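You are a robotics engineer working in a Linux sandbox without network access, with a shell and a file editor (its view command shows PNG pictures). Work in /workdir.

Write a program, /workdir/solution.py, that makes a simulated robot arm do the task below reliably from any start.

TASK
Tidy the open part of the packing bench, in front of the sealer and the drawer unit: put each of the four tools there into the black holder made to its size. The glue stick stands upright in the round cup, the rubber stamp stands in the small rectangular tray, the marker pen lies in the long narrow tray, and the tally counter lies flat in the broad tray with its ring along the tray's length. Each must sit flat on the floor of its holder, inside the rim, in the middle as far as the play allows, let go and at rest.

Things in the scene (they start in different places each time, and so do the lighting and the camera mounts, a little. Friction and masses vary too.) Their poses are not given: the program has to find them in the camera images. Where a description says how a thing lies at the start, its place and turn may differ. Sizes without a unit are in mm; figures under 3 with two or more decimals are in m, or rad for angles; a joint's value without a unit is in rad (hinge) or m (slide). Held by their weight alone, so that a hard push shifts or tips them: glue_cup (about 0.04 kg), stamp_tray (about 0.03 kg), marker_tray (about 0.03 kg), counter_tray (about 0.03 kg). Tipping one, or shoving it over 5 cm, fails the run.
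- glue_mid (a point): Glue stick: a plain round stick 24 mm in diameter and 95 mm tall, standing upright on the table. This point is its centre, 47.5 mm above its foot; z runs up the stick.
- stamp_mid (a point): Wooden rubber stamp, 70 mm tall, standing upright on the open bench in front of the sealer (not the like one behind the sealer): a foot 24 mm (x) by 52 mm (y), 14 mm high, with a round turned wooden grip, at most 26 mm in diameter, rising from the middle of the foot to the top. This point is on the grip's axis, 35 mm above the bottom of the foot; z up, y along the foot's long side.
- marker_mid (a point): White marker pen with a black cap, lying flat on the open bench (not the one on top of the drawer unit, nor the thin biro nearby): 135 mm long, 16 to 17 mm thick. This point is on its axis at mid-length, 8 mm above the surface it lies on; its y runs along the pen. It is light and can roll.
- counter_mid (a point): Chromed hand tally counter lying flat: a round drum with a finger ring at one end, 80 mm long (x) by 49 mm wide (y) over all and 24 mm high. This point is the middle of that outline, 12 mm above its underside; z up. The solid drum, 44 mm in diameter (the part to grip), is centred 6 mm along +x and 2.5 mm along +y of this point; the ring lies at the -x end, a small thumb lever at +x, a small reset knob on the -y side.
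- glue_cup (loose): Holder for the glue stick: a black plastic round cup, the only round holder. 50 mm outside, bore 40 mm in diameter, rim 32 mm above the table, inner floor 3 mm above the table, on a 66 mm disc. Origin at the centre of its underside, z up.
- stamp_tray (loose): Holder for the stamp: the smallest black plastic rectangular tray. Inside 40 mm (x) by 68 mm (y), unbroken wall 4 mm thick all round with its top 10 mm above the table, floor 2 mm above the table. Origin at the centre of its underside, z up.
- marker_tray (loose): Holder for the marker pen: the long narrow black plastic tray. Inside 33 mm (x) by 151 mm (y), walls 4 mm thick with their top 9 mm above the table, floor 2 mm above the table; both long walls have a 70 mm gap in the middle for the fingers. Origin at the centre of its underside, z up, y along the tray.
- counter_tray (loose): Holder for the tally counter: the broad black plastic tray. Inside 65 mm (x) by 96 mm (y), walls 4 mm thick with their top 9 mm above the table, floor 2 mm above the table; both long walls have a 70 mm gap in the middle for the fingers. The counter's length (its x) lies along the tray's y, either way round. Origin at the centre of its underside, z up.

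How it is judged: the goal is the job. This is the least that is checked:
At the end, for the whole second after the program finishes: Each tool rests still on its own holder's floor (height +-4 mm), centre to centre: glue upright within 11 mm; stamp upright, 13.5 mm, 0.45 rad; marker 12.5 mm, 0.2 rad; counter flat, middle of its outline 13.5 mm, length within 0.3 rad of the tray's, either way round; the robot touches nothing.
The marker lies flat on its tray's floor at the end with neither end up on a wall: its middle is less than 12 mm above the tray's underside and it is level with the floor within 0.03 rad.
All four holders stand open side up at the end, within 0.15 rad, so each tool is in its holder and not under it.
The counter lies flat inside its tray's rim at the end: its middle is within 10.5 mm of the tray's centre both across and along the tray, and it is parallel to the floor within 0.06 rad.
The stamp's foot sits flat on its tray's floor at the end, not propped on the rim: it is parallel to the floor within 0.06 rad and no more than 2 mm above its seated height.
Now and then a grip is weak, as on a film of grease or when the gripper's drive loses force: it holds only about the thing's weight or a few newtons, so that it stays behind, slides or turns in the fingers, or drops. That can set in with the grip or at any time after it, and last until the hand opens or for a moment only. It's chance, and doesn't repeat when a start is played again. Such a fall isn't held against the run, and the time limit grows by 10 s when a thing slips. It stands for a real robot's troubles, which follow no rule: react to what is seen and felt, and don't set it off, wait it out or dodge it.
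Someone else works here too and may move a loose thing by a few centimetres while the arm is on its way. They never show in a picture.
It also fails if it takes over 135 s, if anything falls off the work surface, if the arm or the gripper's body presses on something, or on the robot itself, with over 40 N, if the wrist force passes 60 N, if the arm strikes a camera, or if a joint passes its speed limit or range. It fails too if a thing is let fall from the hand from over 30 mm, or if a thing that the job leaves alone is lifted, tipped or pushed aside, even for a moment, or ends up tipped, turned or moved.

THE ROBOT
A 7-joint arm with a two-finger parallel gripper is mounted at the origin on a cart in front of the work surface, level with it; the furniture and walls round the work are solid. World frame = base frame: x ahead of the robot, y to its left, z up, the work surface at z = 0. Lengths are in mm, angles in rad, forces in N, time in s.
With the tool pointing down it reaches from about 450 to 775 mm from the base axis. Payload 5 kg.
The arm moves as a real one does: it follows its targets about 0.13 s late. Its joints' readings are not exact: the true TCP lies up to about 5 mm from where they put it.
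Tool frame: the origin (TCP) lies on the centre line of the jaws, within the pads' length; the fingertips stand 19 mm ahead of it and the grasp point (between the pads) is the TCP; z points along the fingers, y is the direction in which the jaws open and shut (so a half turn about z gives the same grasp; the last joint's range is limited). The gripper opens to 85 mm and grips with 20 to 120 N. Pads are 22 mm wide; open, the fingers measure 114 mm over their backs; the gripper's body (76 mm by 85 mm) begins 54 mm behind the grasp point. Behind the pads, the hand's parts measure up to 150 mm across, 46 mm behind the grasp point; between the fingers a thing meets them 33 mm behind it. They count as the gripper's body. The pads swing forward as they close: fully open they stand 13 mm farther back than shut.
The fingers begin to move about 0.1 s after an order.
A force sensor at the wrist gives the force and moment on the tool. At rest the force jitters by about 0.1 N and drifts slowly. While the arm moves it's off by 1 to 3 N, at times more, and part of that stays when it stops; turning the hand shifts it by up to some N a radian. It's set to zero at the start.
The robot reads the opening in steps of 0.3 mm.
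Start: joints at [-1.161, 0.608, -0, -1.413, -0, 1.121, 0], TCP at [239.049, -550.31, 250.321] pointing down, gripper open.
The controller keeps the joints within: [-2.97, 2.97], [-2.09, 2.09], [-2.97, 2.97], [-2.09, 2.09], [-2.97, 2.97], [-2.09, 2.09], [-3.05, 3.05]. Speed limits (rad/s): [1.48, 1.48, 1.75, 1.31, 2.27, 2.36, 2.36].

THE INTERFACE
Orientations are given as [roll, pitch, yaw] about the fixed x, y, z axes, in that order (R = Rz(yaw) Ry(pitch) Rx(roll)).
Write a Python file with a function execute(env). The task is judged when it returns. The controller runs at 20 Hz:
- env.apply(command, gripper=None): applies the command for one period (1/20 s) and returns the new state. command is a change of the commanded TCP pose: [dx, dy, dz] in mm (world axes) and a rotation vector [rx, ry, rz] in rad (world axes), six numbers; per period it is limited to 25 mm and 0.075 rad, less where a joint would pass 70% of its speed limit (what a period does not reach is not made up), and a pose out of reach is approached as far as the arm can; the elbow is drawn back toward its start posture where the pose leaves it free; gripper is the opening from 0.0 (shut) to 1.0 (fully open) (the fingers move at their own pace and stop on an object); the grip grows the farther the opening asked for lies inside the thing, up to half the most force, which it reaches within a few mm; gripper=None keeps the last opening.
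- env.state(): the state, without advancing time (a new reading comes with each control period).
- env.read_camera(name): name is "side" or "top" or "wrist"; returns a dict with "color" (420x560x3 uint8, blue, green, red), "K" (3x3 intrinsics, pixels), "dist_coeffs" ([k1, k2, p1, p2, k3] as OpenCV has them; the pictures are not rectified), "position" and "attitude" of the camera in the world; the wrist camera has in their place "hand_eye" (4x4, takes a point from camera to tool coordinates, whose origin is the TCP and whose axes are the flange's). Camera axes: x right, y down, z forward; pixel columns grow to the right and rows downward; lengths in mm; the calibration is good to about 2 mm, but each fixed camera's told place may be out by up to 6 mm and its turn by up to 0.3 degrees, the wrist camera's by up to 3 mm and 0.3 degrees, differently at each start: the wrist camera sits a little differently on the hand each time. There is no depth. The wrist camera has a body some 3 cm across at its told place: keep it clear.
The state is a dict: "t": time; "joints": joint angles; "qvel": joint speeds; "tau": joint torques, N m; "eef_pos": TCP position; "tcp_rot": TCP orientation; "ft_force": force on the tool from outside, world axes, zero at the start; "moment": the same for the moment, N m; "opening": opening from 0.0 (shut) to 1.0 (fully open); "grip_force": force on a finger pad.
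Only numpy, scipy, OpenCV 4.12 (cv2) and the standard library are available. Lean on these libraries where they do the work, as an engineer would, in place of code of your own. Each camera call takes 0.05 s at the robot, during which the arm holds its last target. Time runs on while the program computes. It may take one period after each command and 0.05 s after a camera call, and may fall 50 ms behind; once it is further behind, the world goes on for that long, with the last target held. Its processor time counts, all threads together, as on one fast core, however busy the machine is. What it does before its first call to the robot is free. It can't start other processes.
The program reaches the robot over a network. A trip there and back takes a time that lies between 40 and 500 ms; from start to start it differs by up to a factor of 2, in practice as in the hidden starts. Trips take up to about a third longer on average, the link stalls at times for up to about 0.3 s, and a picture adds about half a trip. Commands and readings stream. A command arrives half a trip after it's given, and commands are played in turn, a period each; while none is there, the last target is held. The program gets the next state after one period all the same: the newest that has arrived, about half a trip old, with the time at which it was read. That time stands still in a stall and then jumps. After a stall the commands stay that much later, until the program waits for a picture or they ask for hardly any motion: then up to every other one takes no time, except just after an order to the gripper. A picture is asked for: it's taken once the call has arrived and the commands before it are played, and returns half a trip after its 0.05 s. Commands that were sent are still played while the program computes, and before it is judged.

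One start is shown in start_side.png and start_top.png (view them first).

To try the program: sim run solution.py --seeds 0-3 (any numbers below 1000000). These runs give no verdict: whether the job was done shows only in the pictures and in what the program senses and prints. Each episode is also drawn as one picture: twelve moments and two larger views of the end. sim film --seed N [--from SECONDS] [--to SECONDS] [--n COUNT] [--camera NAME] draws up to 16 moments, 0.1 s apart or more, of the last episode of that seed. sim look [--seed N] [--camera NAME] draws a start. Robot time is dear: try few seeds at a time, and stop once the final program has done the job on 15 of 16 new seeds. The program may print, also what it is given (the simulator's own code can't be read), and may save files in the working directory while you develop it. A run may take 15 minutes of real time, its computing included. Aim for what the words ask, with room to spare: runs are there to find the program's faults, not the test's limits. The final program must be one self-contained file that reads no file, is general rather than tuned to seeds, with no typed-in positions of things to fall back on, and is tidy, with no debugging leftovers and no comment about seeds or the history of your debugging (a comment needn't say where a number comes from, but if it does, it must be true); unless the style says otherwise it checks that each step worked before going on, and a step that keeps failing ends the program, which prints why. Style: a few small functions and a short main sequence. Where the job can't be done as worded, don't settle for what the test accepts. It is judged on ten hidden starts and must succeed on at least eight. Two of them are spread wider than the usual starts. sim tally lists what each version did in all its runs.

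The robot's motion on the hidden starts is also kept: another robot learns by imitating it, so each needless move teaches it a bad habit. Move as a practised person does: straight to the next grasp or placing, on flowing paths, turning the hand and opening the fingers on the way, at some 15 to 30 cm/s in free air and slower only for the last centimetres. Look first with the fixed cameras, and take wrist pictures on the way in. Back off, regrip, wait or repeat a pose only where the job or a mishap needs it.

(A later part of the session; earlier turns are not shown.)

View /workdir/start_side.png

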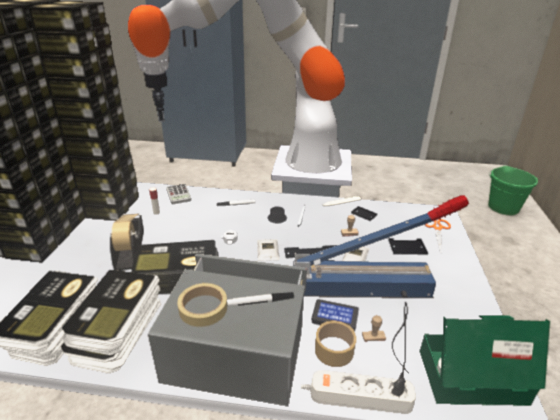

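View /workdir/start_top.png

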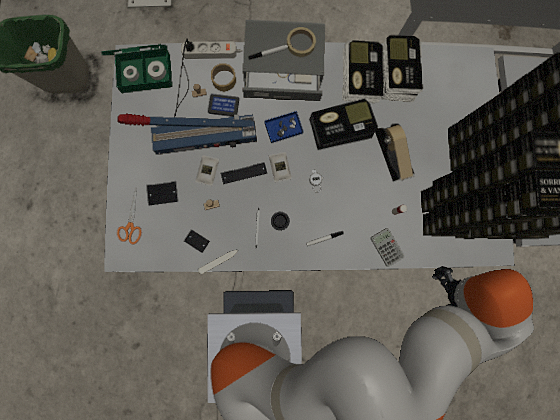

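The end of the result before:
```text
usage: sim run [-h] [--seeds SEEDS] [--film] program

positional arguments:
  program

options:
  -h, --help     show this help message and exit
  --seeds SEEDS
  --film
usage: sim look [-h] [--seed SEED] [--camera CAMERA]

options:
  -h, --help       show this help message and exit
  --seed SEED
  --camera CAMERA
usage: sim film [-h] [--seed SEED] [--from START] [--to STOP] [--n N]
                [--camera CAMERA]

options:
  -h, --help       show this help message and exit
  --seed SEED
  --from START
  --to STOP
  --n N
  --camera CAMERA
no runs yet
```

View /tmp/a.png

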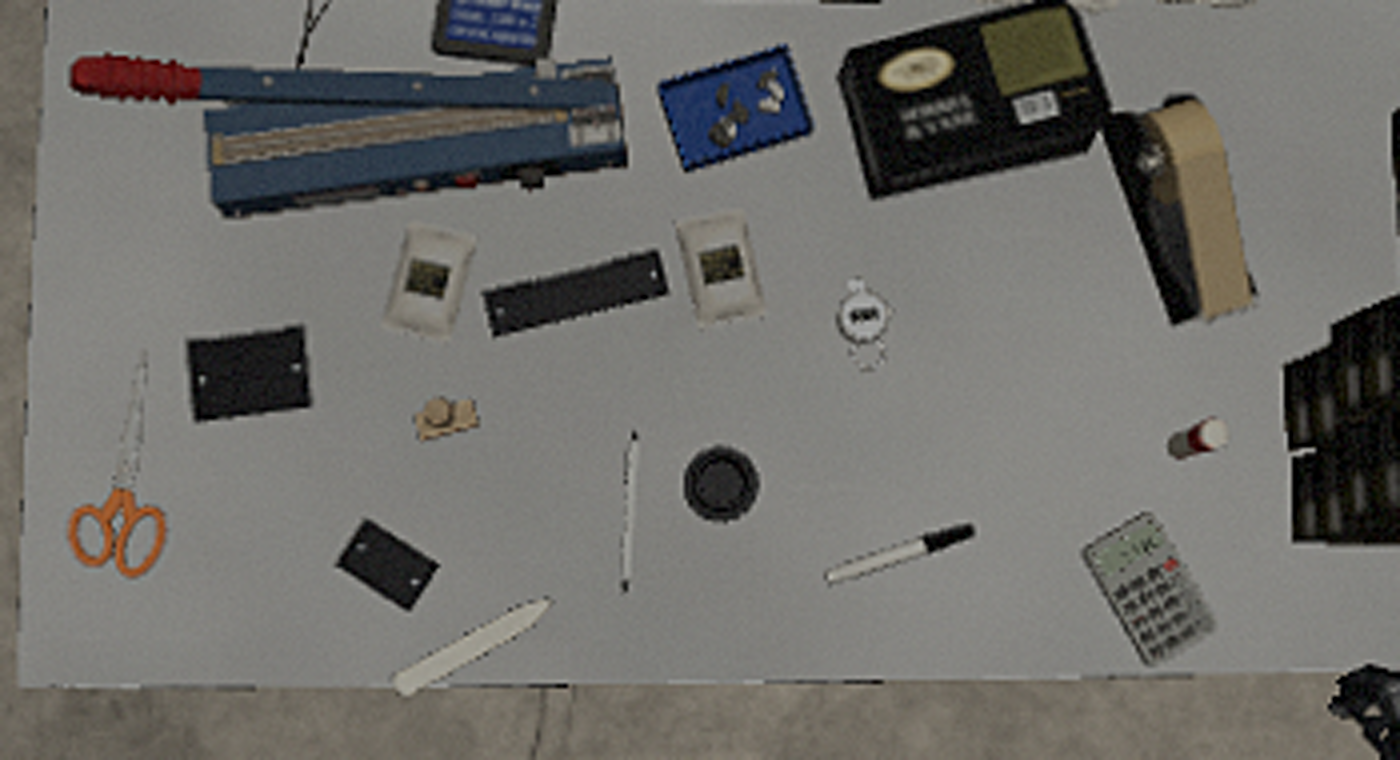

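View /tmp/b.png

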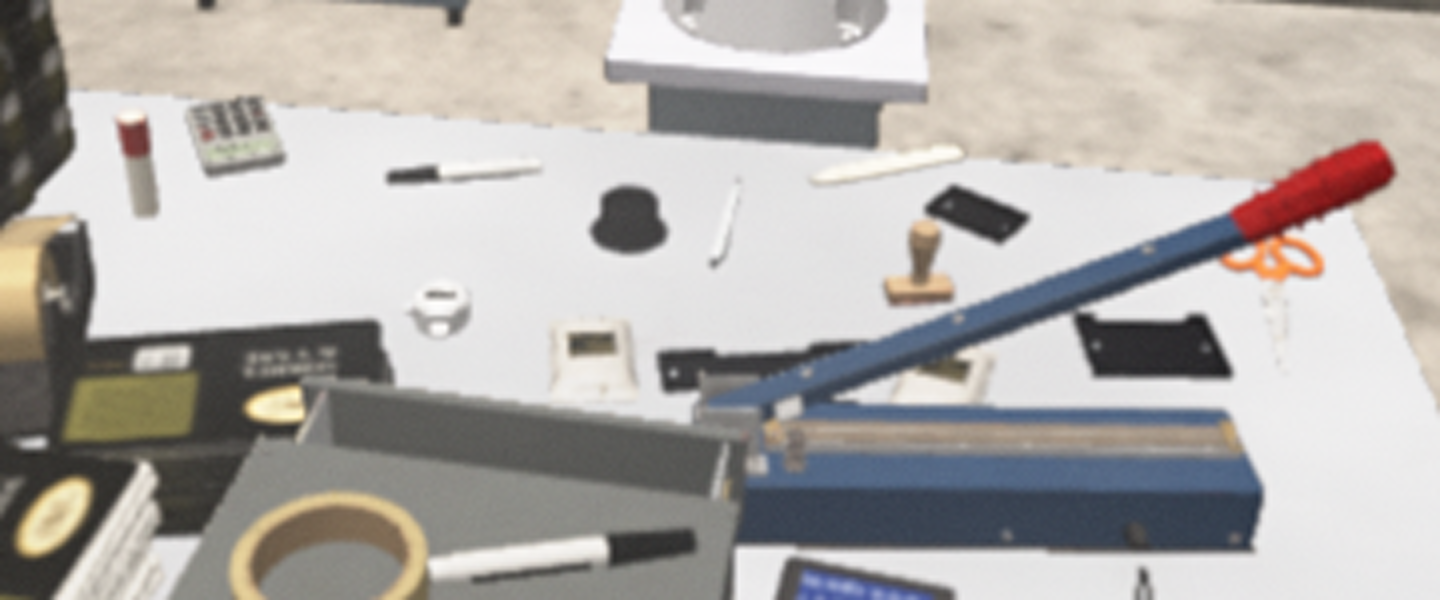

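```bash
cd /workdir; time sim look --seed 1; sim look --seed 1 --camera wrist; sim look --seed 2 --camera top; ls -la pics
```

```text
picture: /workdir/pics/look_1.png
picture: /workdir/pics/look_2.png
picture: /workdir/pics/look_3.png
total 1120
drwxr-xr-x 2 agent agent   4096 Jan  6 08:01 .
drwxr-xr-x 3 agent agent   4096 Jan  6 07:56 ..
-rw-r--r-- 1 agent agent 353579 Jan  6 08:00 look_1.png
-rw-r--r-- 1 agent agent 379106 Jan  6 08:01 look_2.png
-rw-r--r-- 1 agent agent 398865 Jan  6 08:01 look_3.png

real	1m11.609s
user	0m0.073s
sys	0m0.531s
```

View /workdir/pics/look_1.png

View /workdir/pics/look_2.png

View /workdir/pics/look_3.png

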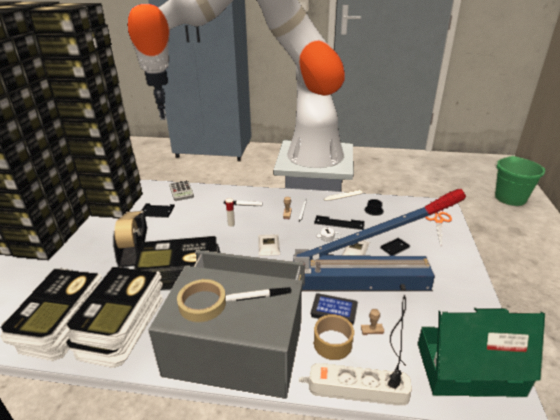

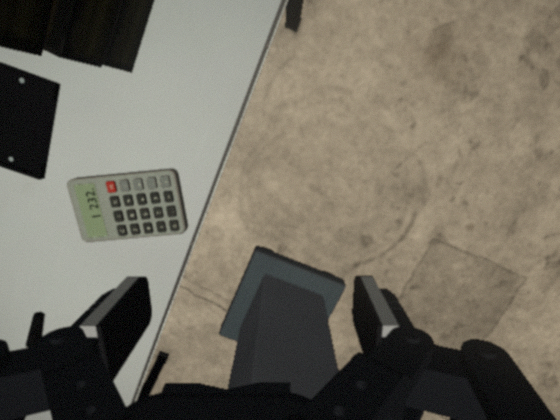

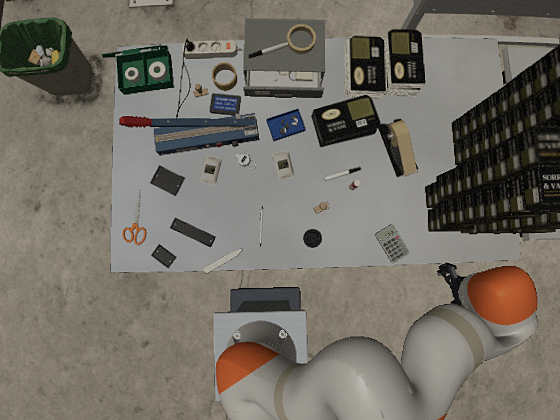

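```bash
mkdir -p /workdir/dev/data; cd /workdir; cat > dev/grab.py <<'E'
import pickle, time, os, numpy as np
def execute(env):
    d={'state':env.state()}
    for n in ('top','side','wrist'):
        d[n]=env.read_camera(n)
        print(n, env.state()['t'], {k:np.round(v,3).tolist() for k,v in d[n].items() if k!='color'})
    print(d['state'])
    import zlib
    k=len(os.listdir('/workdir/dev/data'))
    pickle.dump(d,open('/workdir/dev/data/s_%d_%x.pkl'%(time.time(),zlib.crc32(d['top']['color'].tobytes())),'wb'))
E
time sim run dev/grab.py --seeds 0-3; ls dev/data
```

```text
seed 0: ran (1.8 s)
  peaks (forces smoothed over 0.04 s; joint_speed as a share of its limit): {'wrist_N': 0.03, 'joint_speed': 0.0}
  printed:
    top 0.1333 {'K': [[400.236, 0.0, 274.466], [0.0, 400.236, 208.67], [0.0, 0.0, 1.0]], 'dist_coeffs': [-0.097, 0.0, 0.0, 0.0, 0.0], 'position': [369.184, -46.46, 1366.744], 'attitude': [-3.029, -0.002, -1.568]}
    side 0.2667 {'K': [[416.61, 0.0, 279.374], [0.0, 416.61, 205.376], [0.0, 0.0, 1.0]], 'dist_coeffs': [-0.022, 0.0, 0.0, 0.0, 0.0], 'position': [1608.268, 73.328, 744.268], 'attitude': [-2.114, 0.012, 1.7]}
    wrist 0.4583 {'K': [[344.205, 0.0, 285.205], [0.0, 344.205, 214.07], [0.0, 0.0, 1.0]], 'dist_coeffs': [-0.013, 0.0, 0.0, 0.0, 0.0], 'hand_eye': [[-0.001, -0.958, -0.288, 73.868], [1.0, -0.001, 0.001, 12.195], [-0.001, -0.288, 0.958, -123.311], [0.0, 0.0, 0.0, 1.0]]}
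    {'t': 0.0, 'joints': array([-1.16100531e+00,  6.07797266e-01,  1.01252631e-05, -1.41319759e+00,
           -2.91593738e-08,  1.12058701e+00,  9.93229332e-06]), 'qvel': array([-0.00366455, -0.00171179, -0.00327   , -0.00039124,  0.00181225,
            0.00549912,  0.0006542 ]), 'tau': array([-5.99870053e-03, -5.82768252e+01, -5.41252950e-01,  2.38232268e+01,
           -6.43274476e-01,  1.39753449e-02,  6.08253058e-03]), 'eef_pos': array([ 239.05286166, -550.3136    ,  250.32360455]), 'tcp_rot': array([-3.14158690e+00, -1.07940537e-05, -1.16100692e+00]), 'ft_force': array([0., 0., 0.]), 'moment': array([-0.00263328, -0.0017033 , -0.00396087]), 'grip_force': 0.0, 'opening': 1.001592505854801}
seed 1: ran (2.04 s)
  peaks (forces smoothed over 0.04 s; joint_speed as a share of its limit): {'wrist_N': 0.03, 'joint_speed': 0.0}
  printed:
    top 0.175 {'K': [[400.236, 0.0, 274.466], [0.0, 400.236, 208.67], [0.0, 0.0, 1.0]], 'dist_coeffs': [-0.097, 0.0, 0.0, 0.0, 0.0], 'position': [368.96, -57.15, 1362.26], 'attitude': [-3.054, -0.005, -1.59]}
    side 0.4333 {'K': [[416.61, 0.0, 279.374], [0.0, 416.61, 205.376], [0.0, 0.0, 1.0]], 'dist_coeffs': [-0.022, 0.0, 0.0, 0.0, 0.0], 'position': [1625.85, 78.32, 767.471], 'attitude': [-2.132, 0.009, 1.707]}
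    wrist 0.6833 {'K': [[344.205, 0.0, 285.205], [0.0, 344.205, 214.07], [0.0, 0.0, 1.0]], 'dist_coeffs': [-0.013, 0.0, 0.0, 0.0, 0.0], 'hand_eye': [[-0.001, -0.958, -0.288, 73.869], [1.0, -0.001, 0.001, 12.194], [-0.001, -0.288, 0.958, -123.312], [0.0, 0.0, 0.0, 1.0]]}
    {'t': 0.0, 'joints': array([-1.16099888e+00,  6.07803161e-01,  1.15509075e-06, -1.41320399e+00,
            1.78783741e-06,  1.12060402e+00, -2.78127507e-06]), 'qvel': array([-0.00309987, -0.00027771,  0.00409734,  0.00294938,  0.00229698,
            0.00256799,  0.00176051]), 'tau': array([-5.10615160e-03, -5.82701837e+01, -5.38060182e-01,  2.38311326e+01,
           -6.37358391e-01,  1.65261123e-02,  5.97854394e-03]), 'eef_pos': array([ 239.04893687, -550.30622646,  250.31776197]), 'tcp_rot': array([-3.14159038e+00,  1.85164548e-05, -1.16099593e+00]), 'ft_force': array([0., 0., 0.]), 'moment': array([ 0.00390862, -0.00894275,  0.0026458 ]), 'grip_force': 0.0, 'opening': 1.001592505854801}
seed 2: ran (2.06 s)
  peaks (forces smoothed over 0.04 s; joint_speed as a share of its limit): {'wrist_N': 0.03, 'joint_speed': 0.0}
  printed:
    top 0.2417 {'K': [[400.236, 0.0, 274.466], [0.0, 400.236, 208.67], [0.0, 0.0, 1.0]], 'dist_coeffs': [-0.097, 0.0, 0.0, 0.0, 0.0], 'position': [355.232, -64.675, 1391.129], 'attitude': [-3.033, 0.006, -1.6]}
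    side 0.475 {'K': [[416.61, 0.0, 279.374], [0.0, 416.61, 205.376], [0.0, 0.0, 1.0]], 'dist_coeffs': [-0.022, 0.0, 0.0, 0.0, 0.0], 'position': [1630.929, 73.267, 762.558], 'attitude': [-2.128, 0.014, 1.677]}
    wrist 0.7 {'K': [[344.205, 0.0, 285.205], [0.0, 344.205, 214.07], [0.0, 0.0, 1.0]], 'dist_coeffs': [-0.013, 0.0, 0.0, 0.0, 0.0], 'hand_eye': [[-0.001, -0.958, -0.288, 73.867], [1.0, -0.001, 0.001, 12.19], [-0.001, -0.288, 0.958, -123.312], [0.0, 0.0, 0.0, 1.0]]}
    {'t': 0.0, 'joints': array([-1.16099022e+00,  6.07803381e-01,  5.29197446e-06, -1.41319819e+00,
           -5.21016224e-06,  1.12060918e+00,  1.50535254e-06]), 'qvel': array([ 0.00260417,  0.001263  ,  0.00224221, -0.00320642,  0.00182028,
            0.00059766,  0.00056685]), 'tau': array([-6.11851414e-03, -5.82762798e+01, -5.47986297e-01,  2.38231543e+01,
           -6.41454991e-01,  1.44260881e-02, -1.10120619e-03]), 'eef_pos': array([ 239.05465183, -550.30501516,  250.31971967]), 'tcp_rot': array([ 3.14159098e+00,  1.80942332e-05, -1.16098512e+00]), 'ft_force': array([0., 0., 0.]), 'moment': array([ 0.00098437,  0.00513554, -0.00279701]), 'grip_force': 0.0, 'opening': 1.001592505854801}
seed 3: ran (1.79 s)
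  peaks (forces smoothed over 0.04 s; joint_speed as a share of its limit): {'wrist_N': 0.03, 'joint_speed': 0.0}
  printed:
    top 0.1167 {'K': [[400.236, 0.0, 274.466], [0.0, 400.236, 208.67], [0.0, 0.0, 1.0]], 'dist_coeffs': [-0.097, 0.0, 0.0, 0.0, 0.0], 'position': [370.482, -65.101, 1386.046], 'attitude': [-3.046, 0.004, -1.583]}
    side 0.2833 {'K': [[416.61, 0.0, 279.374], [0.0, 416.61, 205.376], [0.0, 0.0, 1.0]], 'dist_coeffs': [-0.022, 0.0, 0.0, 0.0, 0.0], 'position': [1607.882, 70.81, 759.254], 'attitude': [-2.142, -0.018, 1.694]}
    wrist 0.4583 {'K': [[344.205, 0.0, 285.205], [0.0, 344.205, 214.07], [0.0, 0.0, 1.0]], 'dist_coeffs': [-0.013, 0.0, 0.0, 0.0, 0.0], 'hand_eye': [[-0.001, -0.958, -0.288, 73.868], [1.0, -0.001, 0.001, 12.194], [-0.001, -0.288, 0.958, -123.311], [0.0, 0.0, 0.0, 1.0]]}
    {'t': 0.0, 'joints': array([-1.16099646e+00,  6.07802224e-01, -1.13239550e-06, -1.41319892e+00,
            1.04447977e-05,  1.12060063e+00,  3.53358513e-06]), 'qvel': array([ 5.88498500e-04,  2.02512250e-03, -8.33993574e-04, -2.30733380e-03,
           -5.05572572e-05, -2.71270602e-03,  6.32763819e-05]), 'tau': array([ 6.24249850e-04, -5.82734437e+01, -5.44518889e-01,  2.38170891e+01,
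           -6.41627655e-01,  1.82809301e-02,  7.36463495e-03]), 'eef_pos': array([ 239.05244591, -550.30836331,  250.32015078]), 'tcp_rot': array([-3.14158390e+00,  9.11846752e-06, -1.16100547e+00]), 'ft_force': array([0., 0., 0.]), 'moment': array([-0.00260136, -0.00361636, -0.00553004]), 'grip_force': 0.0, 'opening': 1.001592505854801}
4 run
s_1799222530_93aff292.pkl
s_1799222531_263b61a2.pkl
s_1799222534_99465e27.pkl
s_1799222535_dc2a6c61.pkl

real	0m36.005s
user	0m0.124s
sys	0m0.083s
```

```bash
cd /workdir; mkdir -p dev/starts; i=0; for f in $(ls dev/data/*.pkl); do mv $f dev/starts/$i.pkl; i=$((i+1)); done
cat > dev/grab.py <<'E'
import pickle, time, os, numpy as np
def execute(env):
    d={'state':env.state()}
    for n in ('top','side','wrist'):
        d[n]=env.read_camera(n)
    import zlib
    n='%x'%zlib.crc32(d['top']['color'].tobytes())
    print('FILE',n, env.state()['t'])
    pickle.dump(d,open('/workdir/dev/data/%s.pkl'%n,'wb'))
E
time sim run dev/grab.py --seeds 4-23 > /tmp/o.txt; python3 - <<'E'
import re,os
t=open('/tmp/o.txt').read()
for s,n,tt in re.findall(r'seed (\d+):.*?FILE (\w+) ([\d.]+)',t,re.S):
    os.rename(f'dev/data/{n}.pkl',f'dev/starts/{s}.pkl'); print(s,tt,end='; ')
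E
cat > dev/common.py <<'E'
import pickle,cv2,numpy as np
from scipy.spatial.transform import Rotation as Rot
def load(s): return pickle.load(open(f'/workdir/dev/starts/{s}.pkl','rb'))
def proj(c,P):
    R=Rot.from_euler('xyz',c['attitude']).as_matrix()
    q=(P-np.array(c['position']))@R
    u=q[...,:2]/q[...,2:]; r=(u**2).sum(-1,keepdims=True)
    u=u*(1+c['dist_coeffs'][0]*r)
    K=np.array(c['K']); return u*[K[0,0],K[1,1]]+K[:2,2]
def ortho(c,z=0,x=(330,850),y=(-550,500),res=1.):
    X,Y=np.meshgrid(np.arange(x[1],x[0],-res),np.arange(y[1],y[0],-res),indexing='ij')
    uv=proj(c,np.stack([X,Y,X*0+z],-1)).astype(np.float32)
    return cv2.remap(c['color'],uv[...,0],uv[...,1],cv2.INTER_CUBIC)
E
cd dev; python3 -c "
from common import *
for k in range(3):
  im=[ortho(load(s)['top'],res=1.25) for s in range(k*8,k*8+8)]
  for j,i in enumerate(im): cv2.putText(i,str(k*8+j),(5,25),0,.8,(0,255,255),2)
  cv2.imwrite(f'/tmp/m{k}.png',np.vstack([np.hstack(im[i:i+2]) for i in range(0,8,2)]))
"
```

View /tmp/m0.png

View /tmp/m1.png

View /tmp/m2.png

```text
4 0.4583; 5 0.6833; 6 0.45; 7 0.7; 8 0.475; 9 0.5917; 10 0.5417; 11 0.4583; 12 0.4167; 13 0.4417; 14 0.4667; 15 0.5; 16 0.5583; 17 0.525; 18 0.475; 19 0.5917; 20 0.5083; 21 0.5083; 22 0.525; 23 0.475; 

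real	1m55.488s
user	0m0.078s
sys	0m0.013s
```

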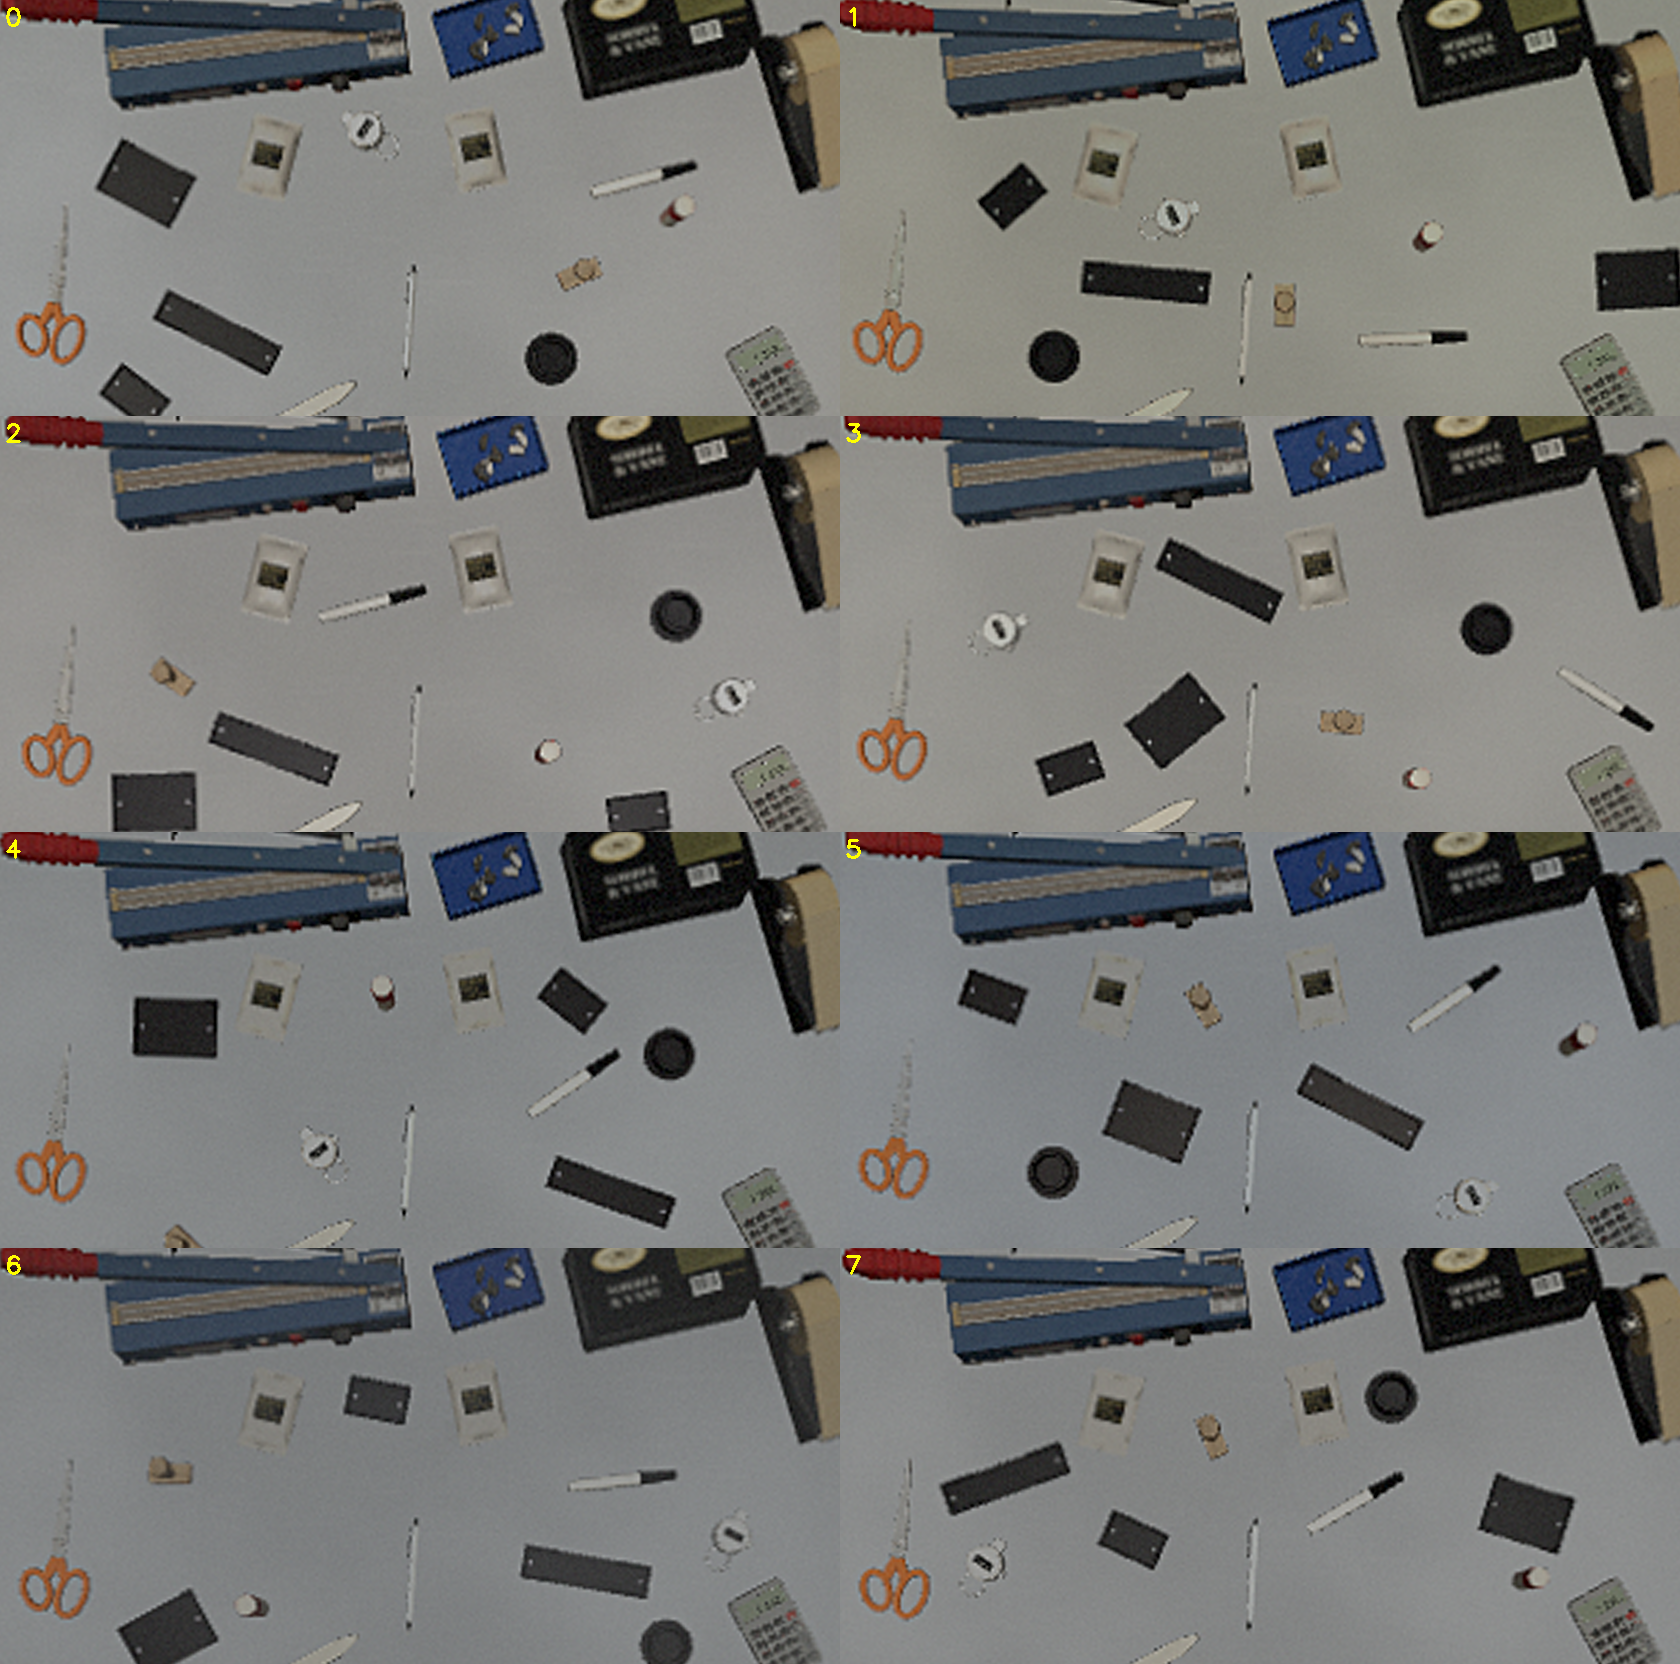

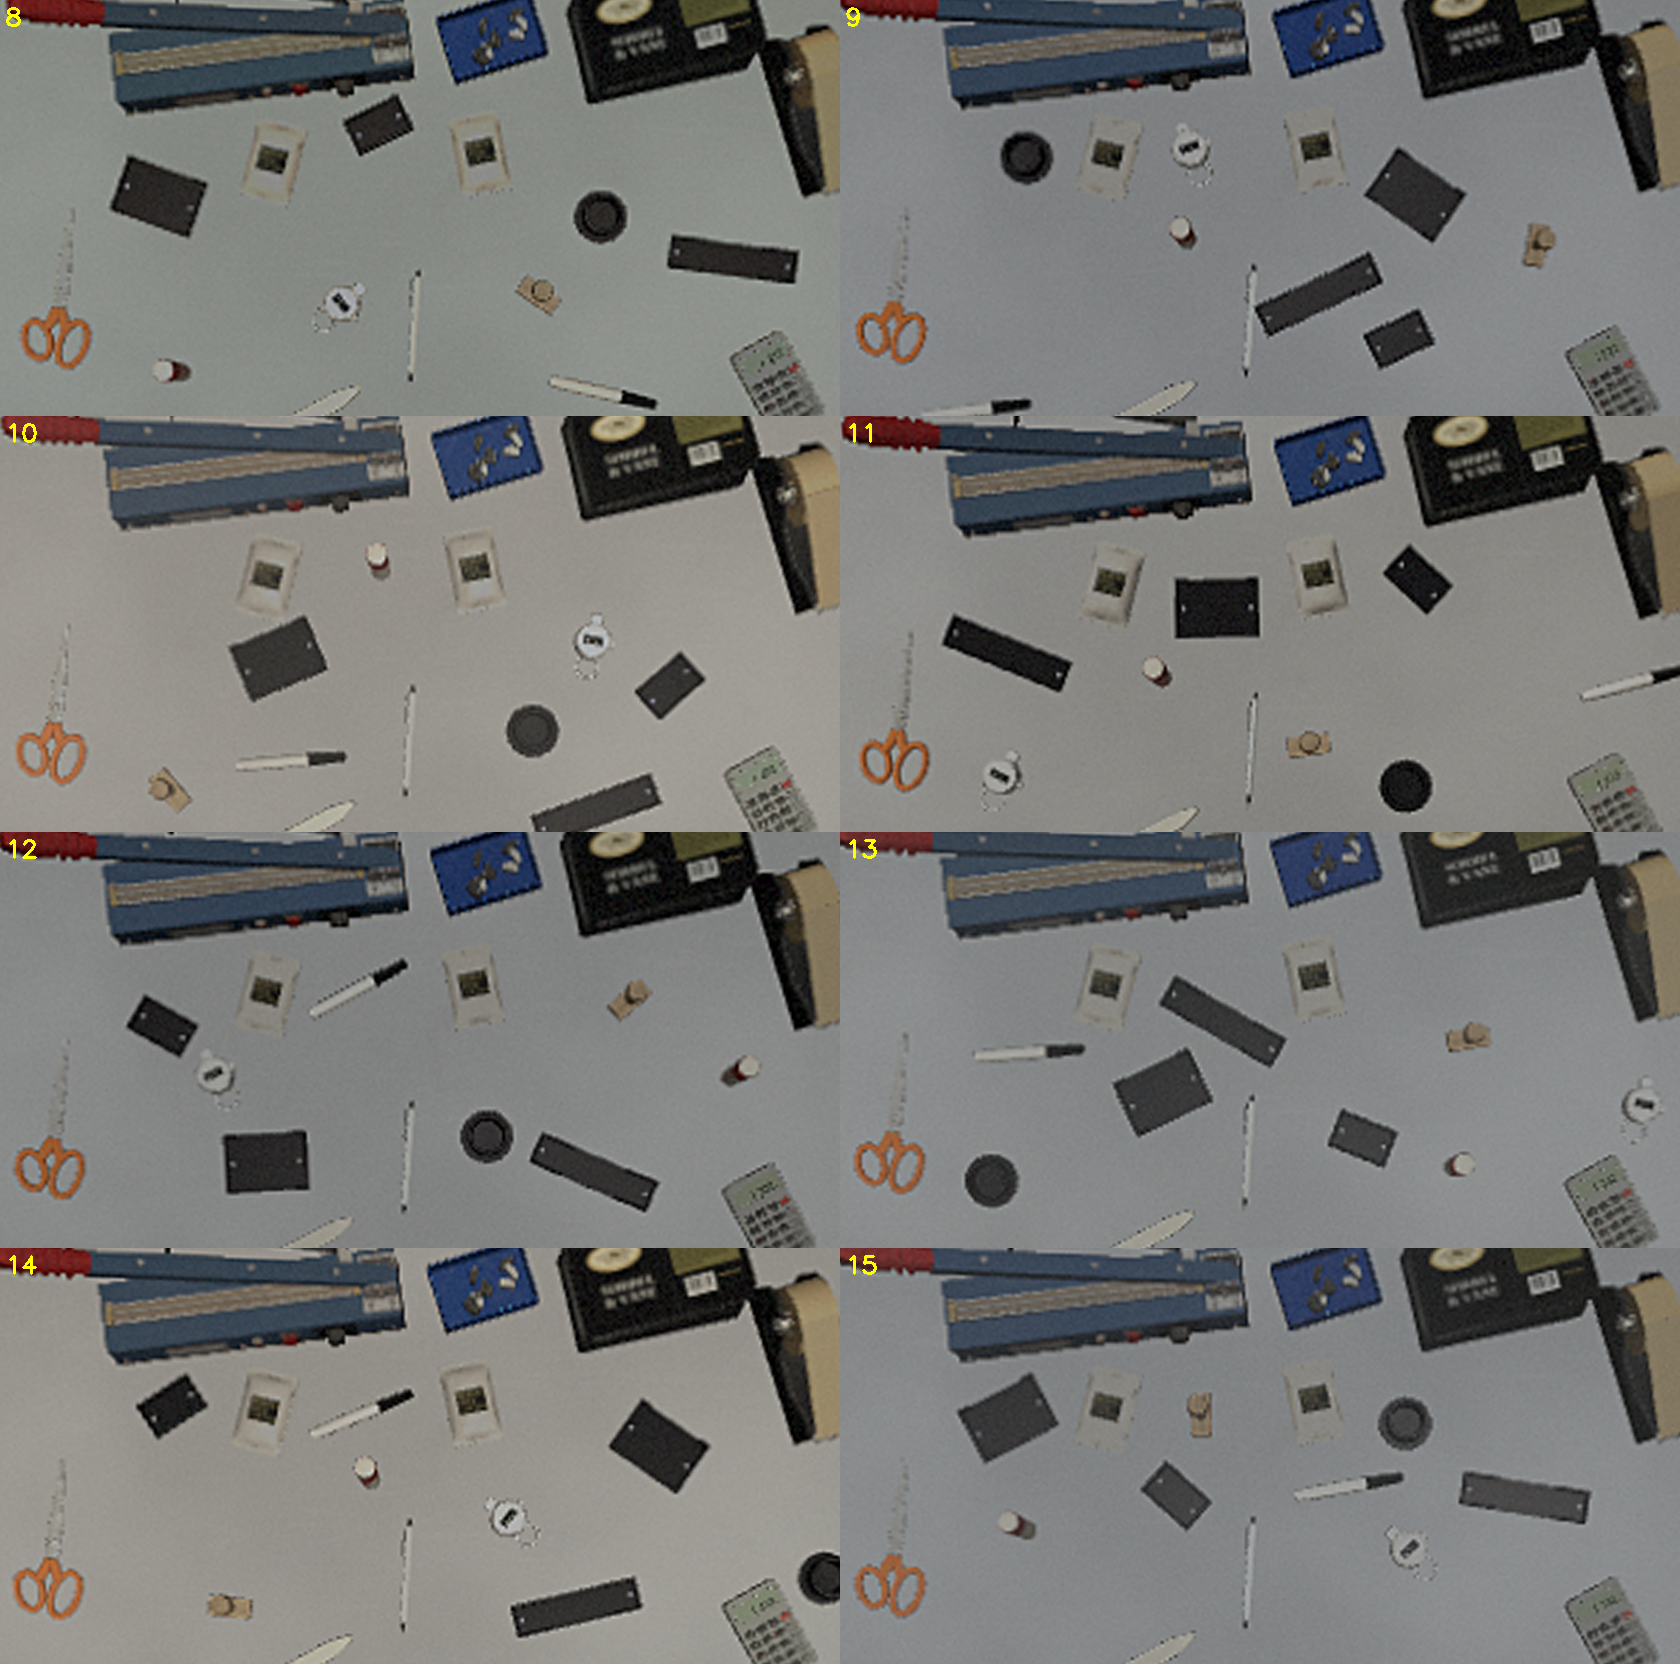

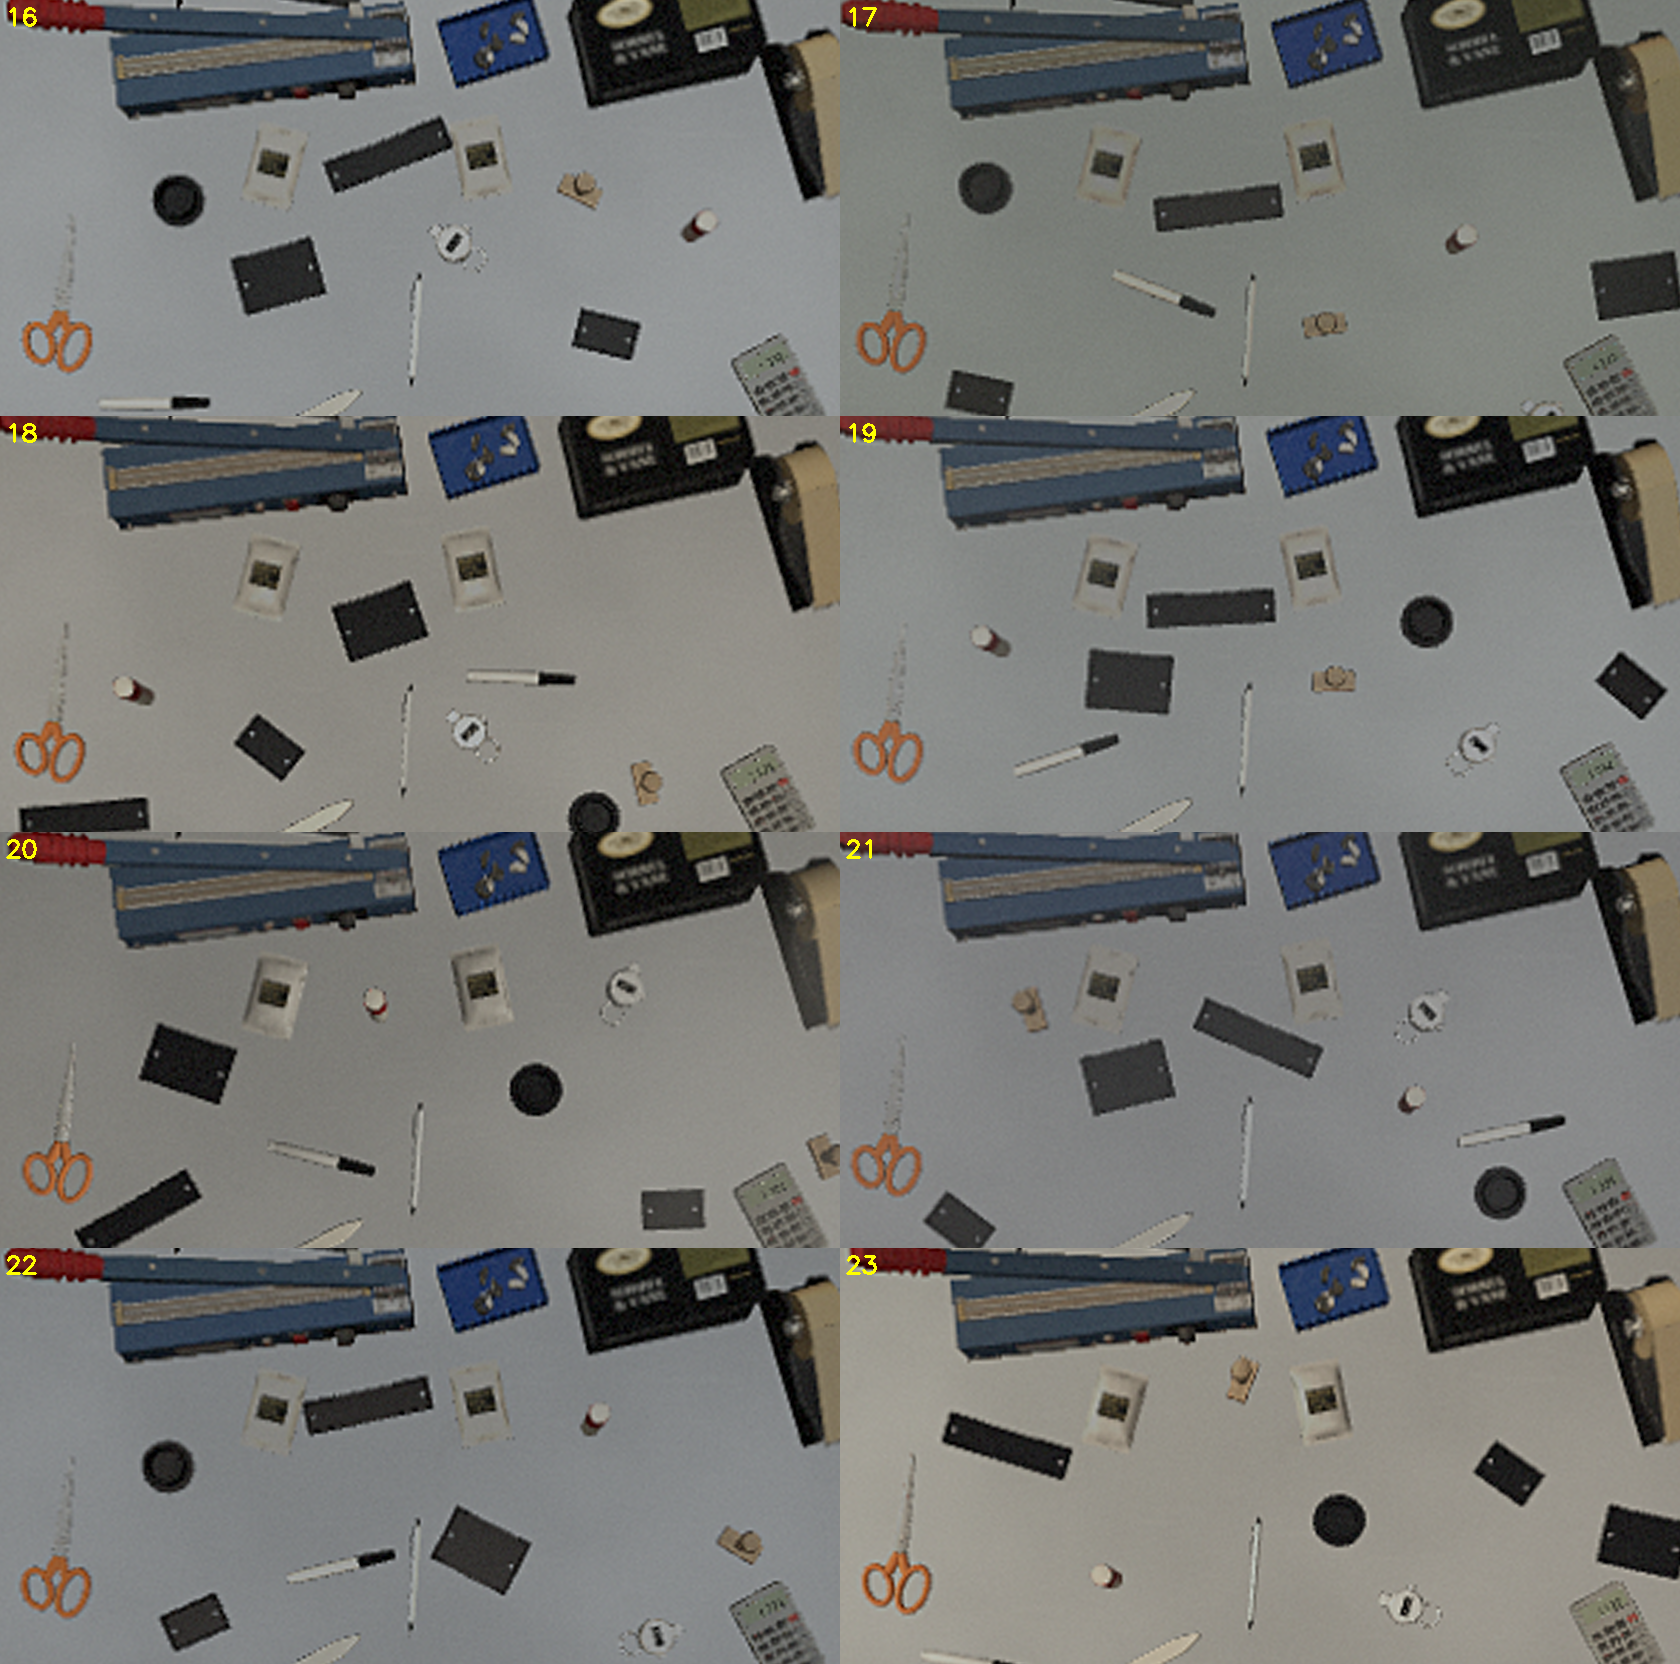

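```bash
cd /workdir/dev; python3 -c "
from common import *
im=[]
for s in (1,14,17,20):
  i=ortho(load(s)['top'],x=(200,950),y=(-800,600),res=1.6)
  for x in range(200,951,100): cv2.line(i,(0,int((950-x)/1.6)),(2000,int((950-x)/1.6)),(0,120,0),1); cv2.putText(i,str(x),(0,int((950-x)/1.6)),0,.4,(0,255,255))
  for y in range(-800,601,100): cv2.line(i,(int((600-y)/1.6),0),(int((600-y)/1.6),2000),(0,120,0),1); cv2.putText(i,str(y),(int((600-y)/1.6),10),0,.4,(0,255,255))
  im.append(i)
cv2.imwrite('/tmp/m0.png',np.vstack([np.hstack(im[i:i+2]) for i in range(0,4,2)]))
d=load(14)
cv2.imwrite('/tmp/m1.png',np.vstack([cv2.resize(d[n]['color'],None,fx=2.2,fy=2.2,interpolation=cv2.INTER_CUBIC) for n in ('top','side')]))
"
```

View /tmp/m0.png

View /tmp/m1.png

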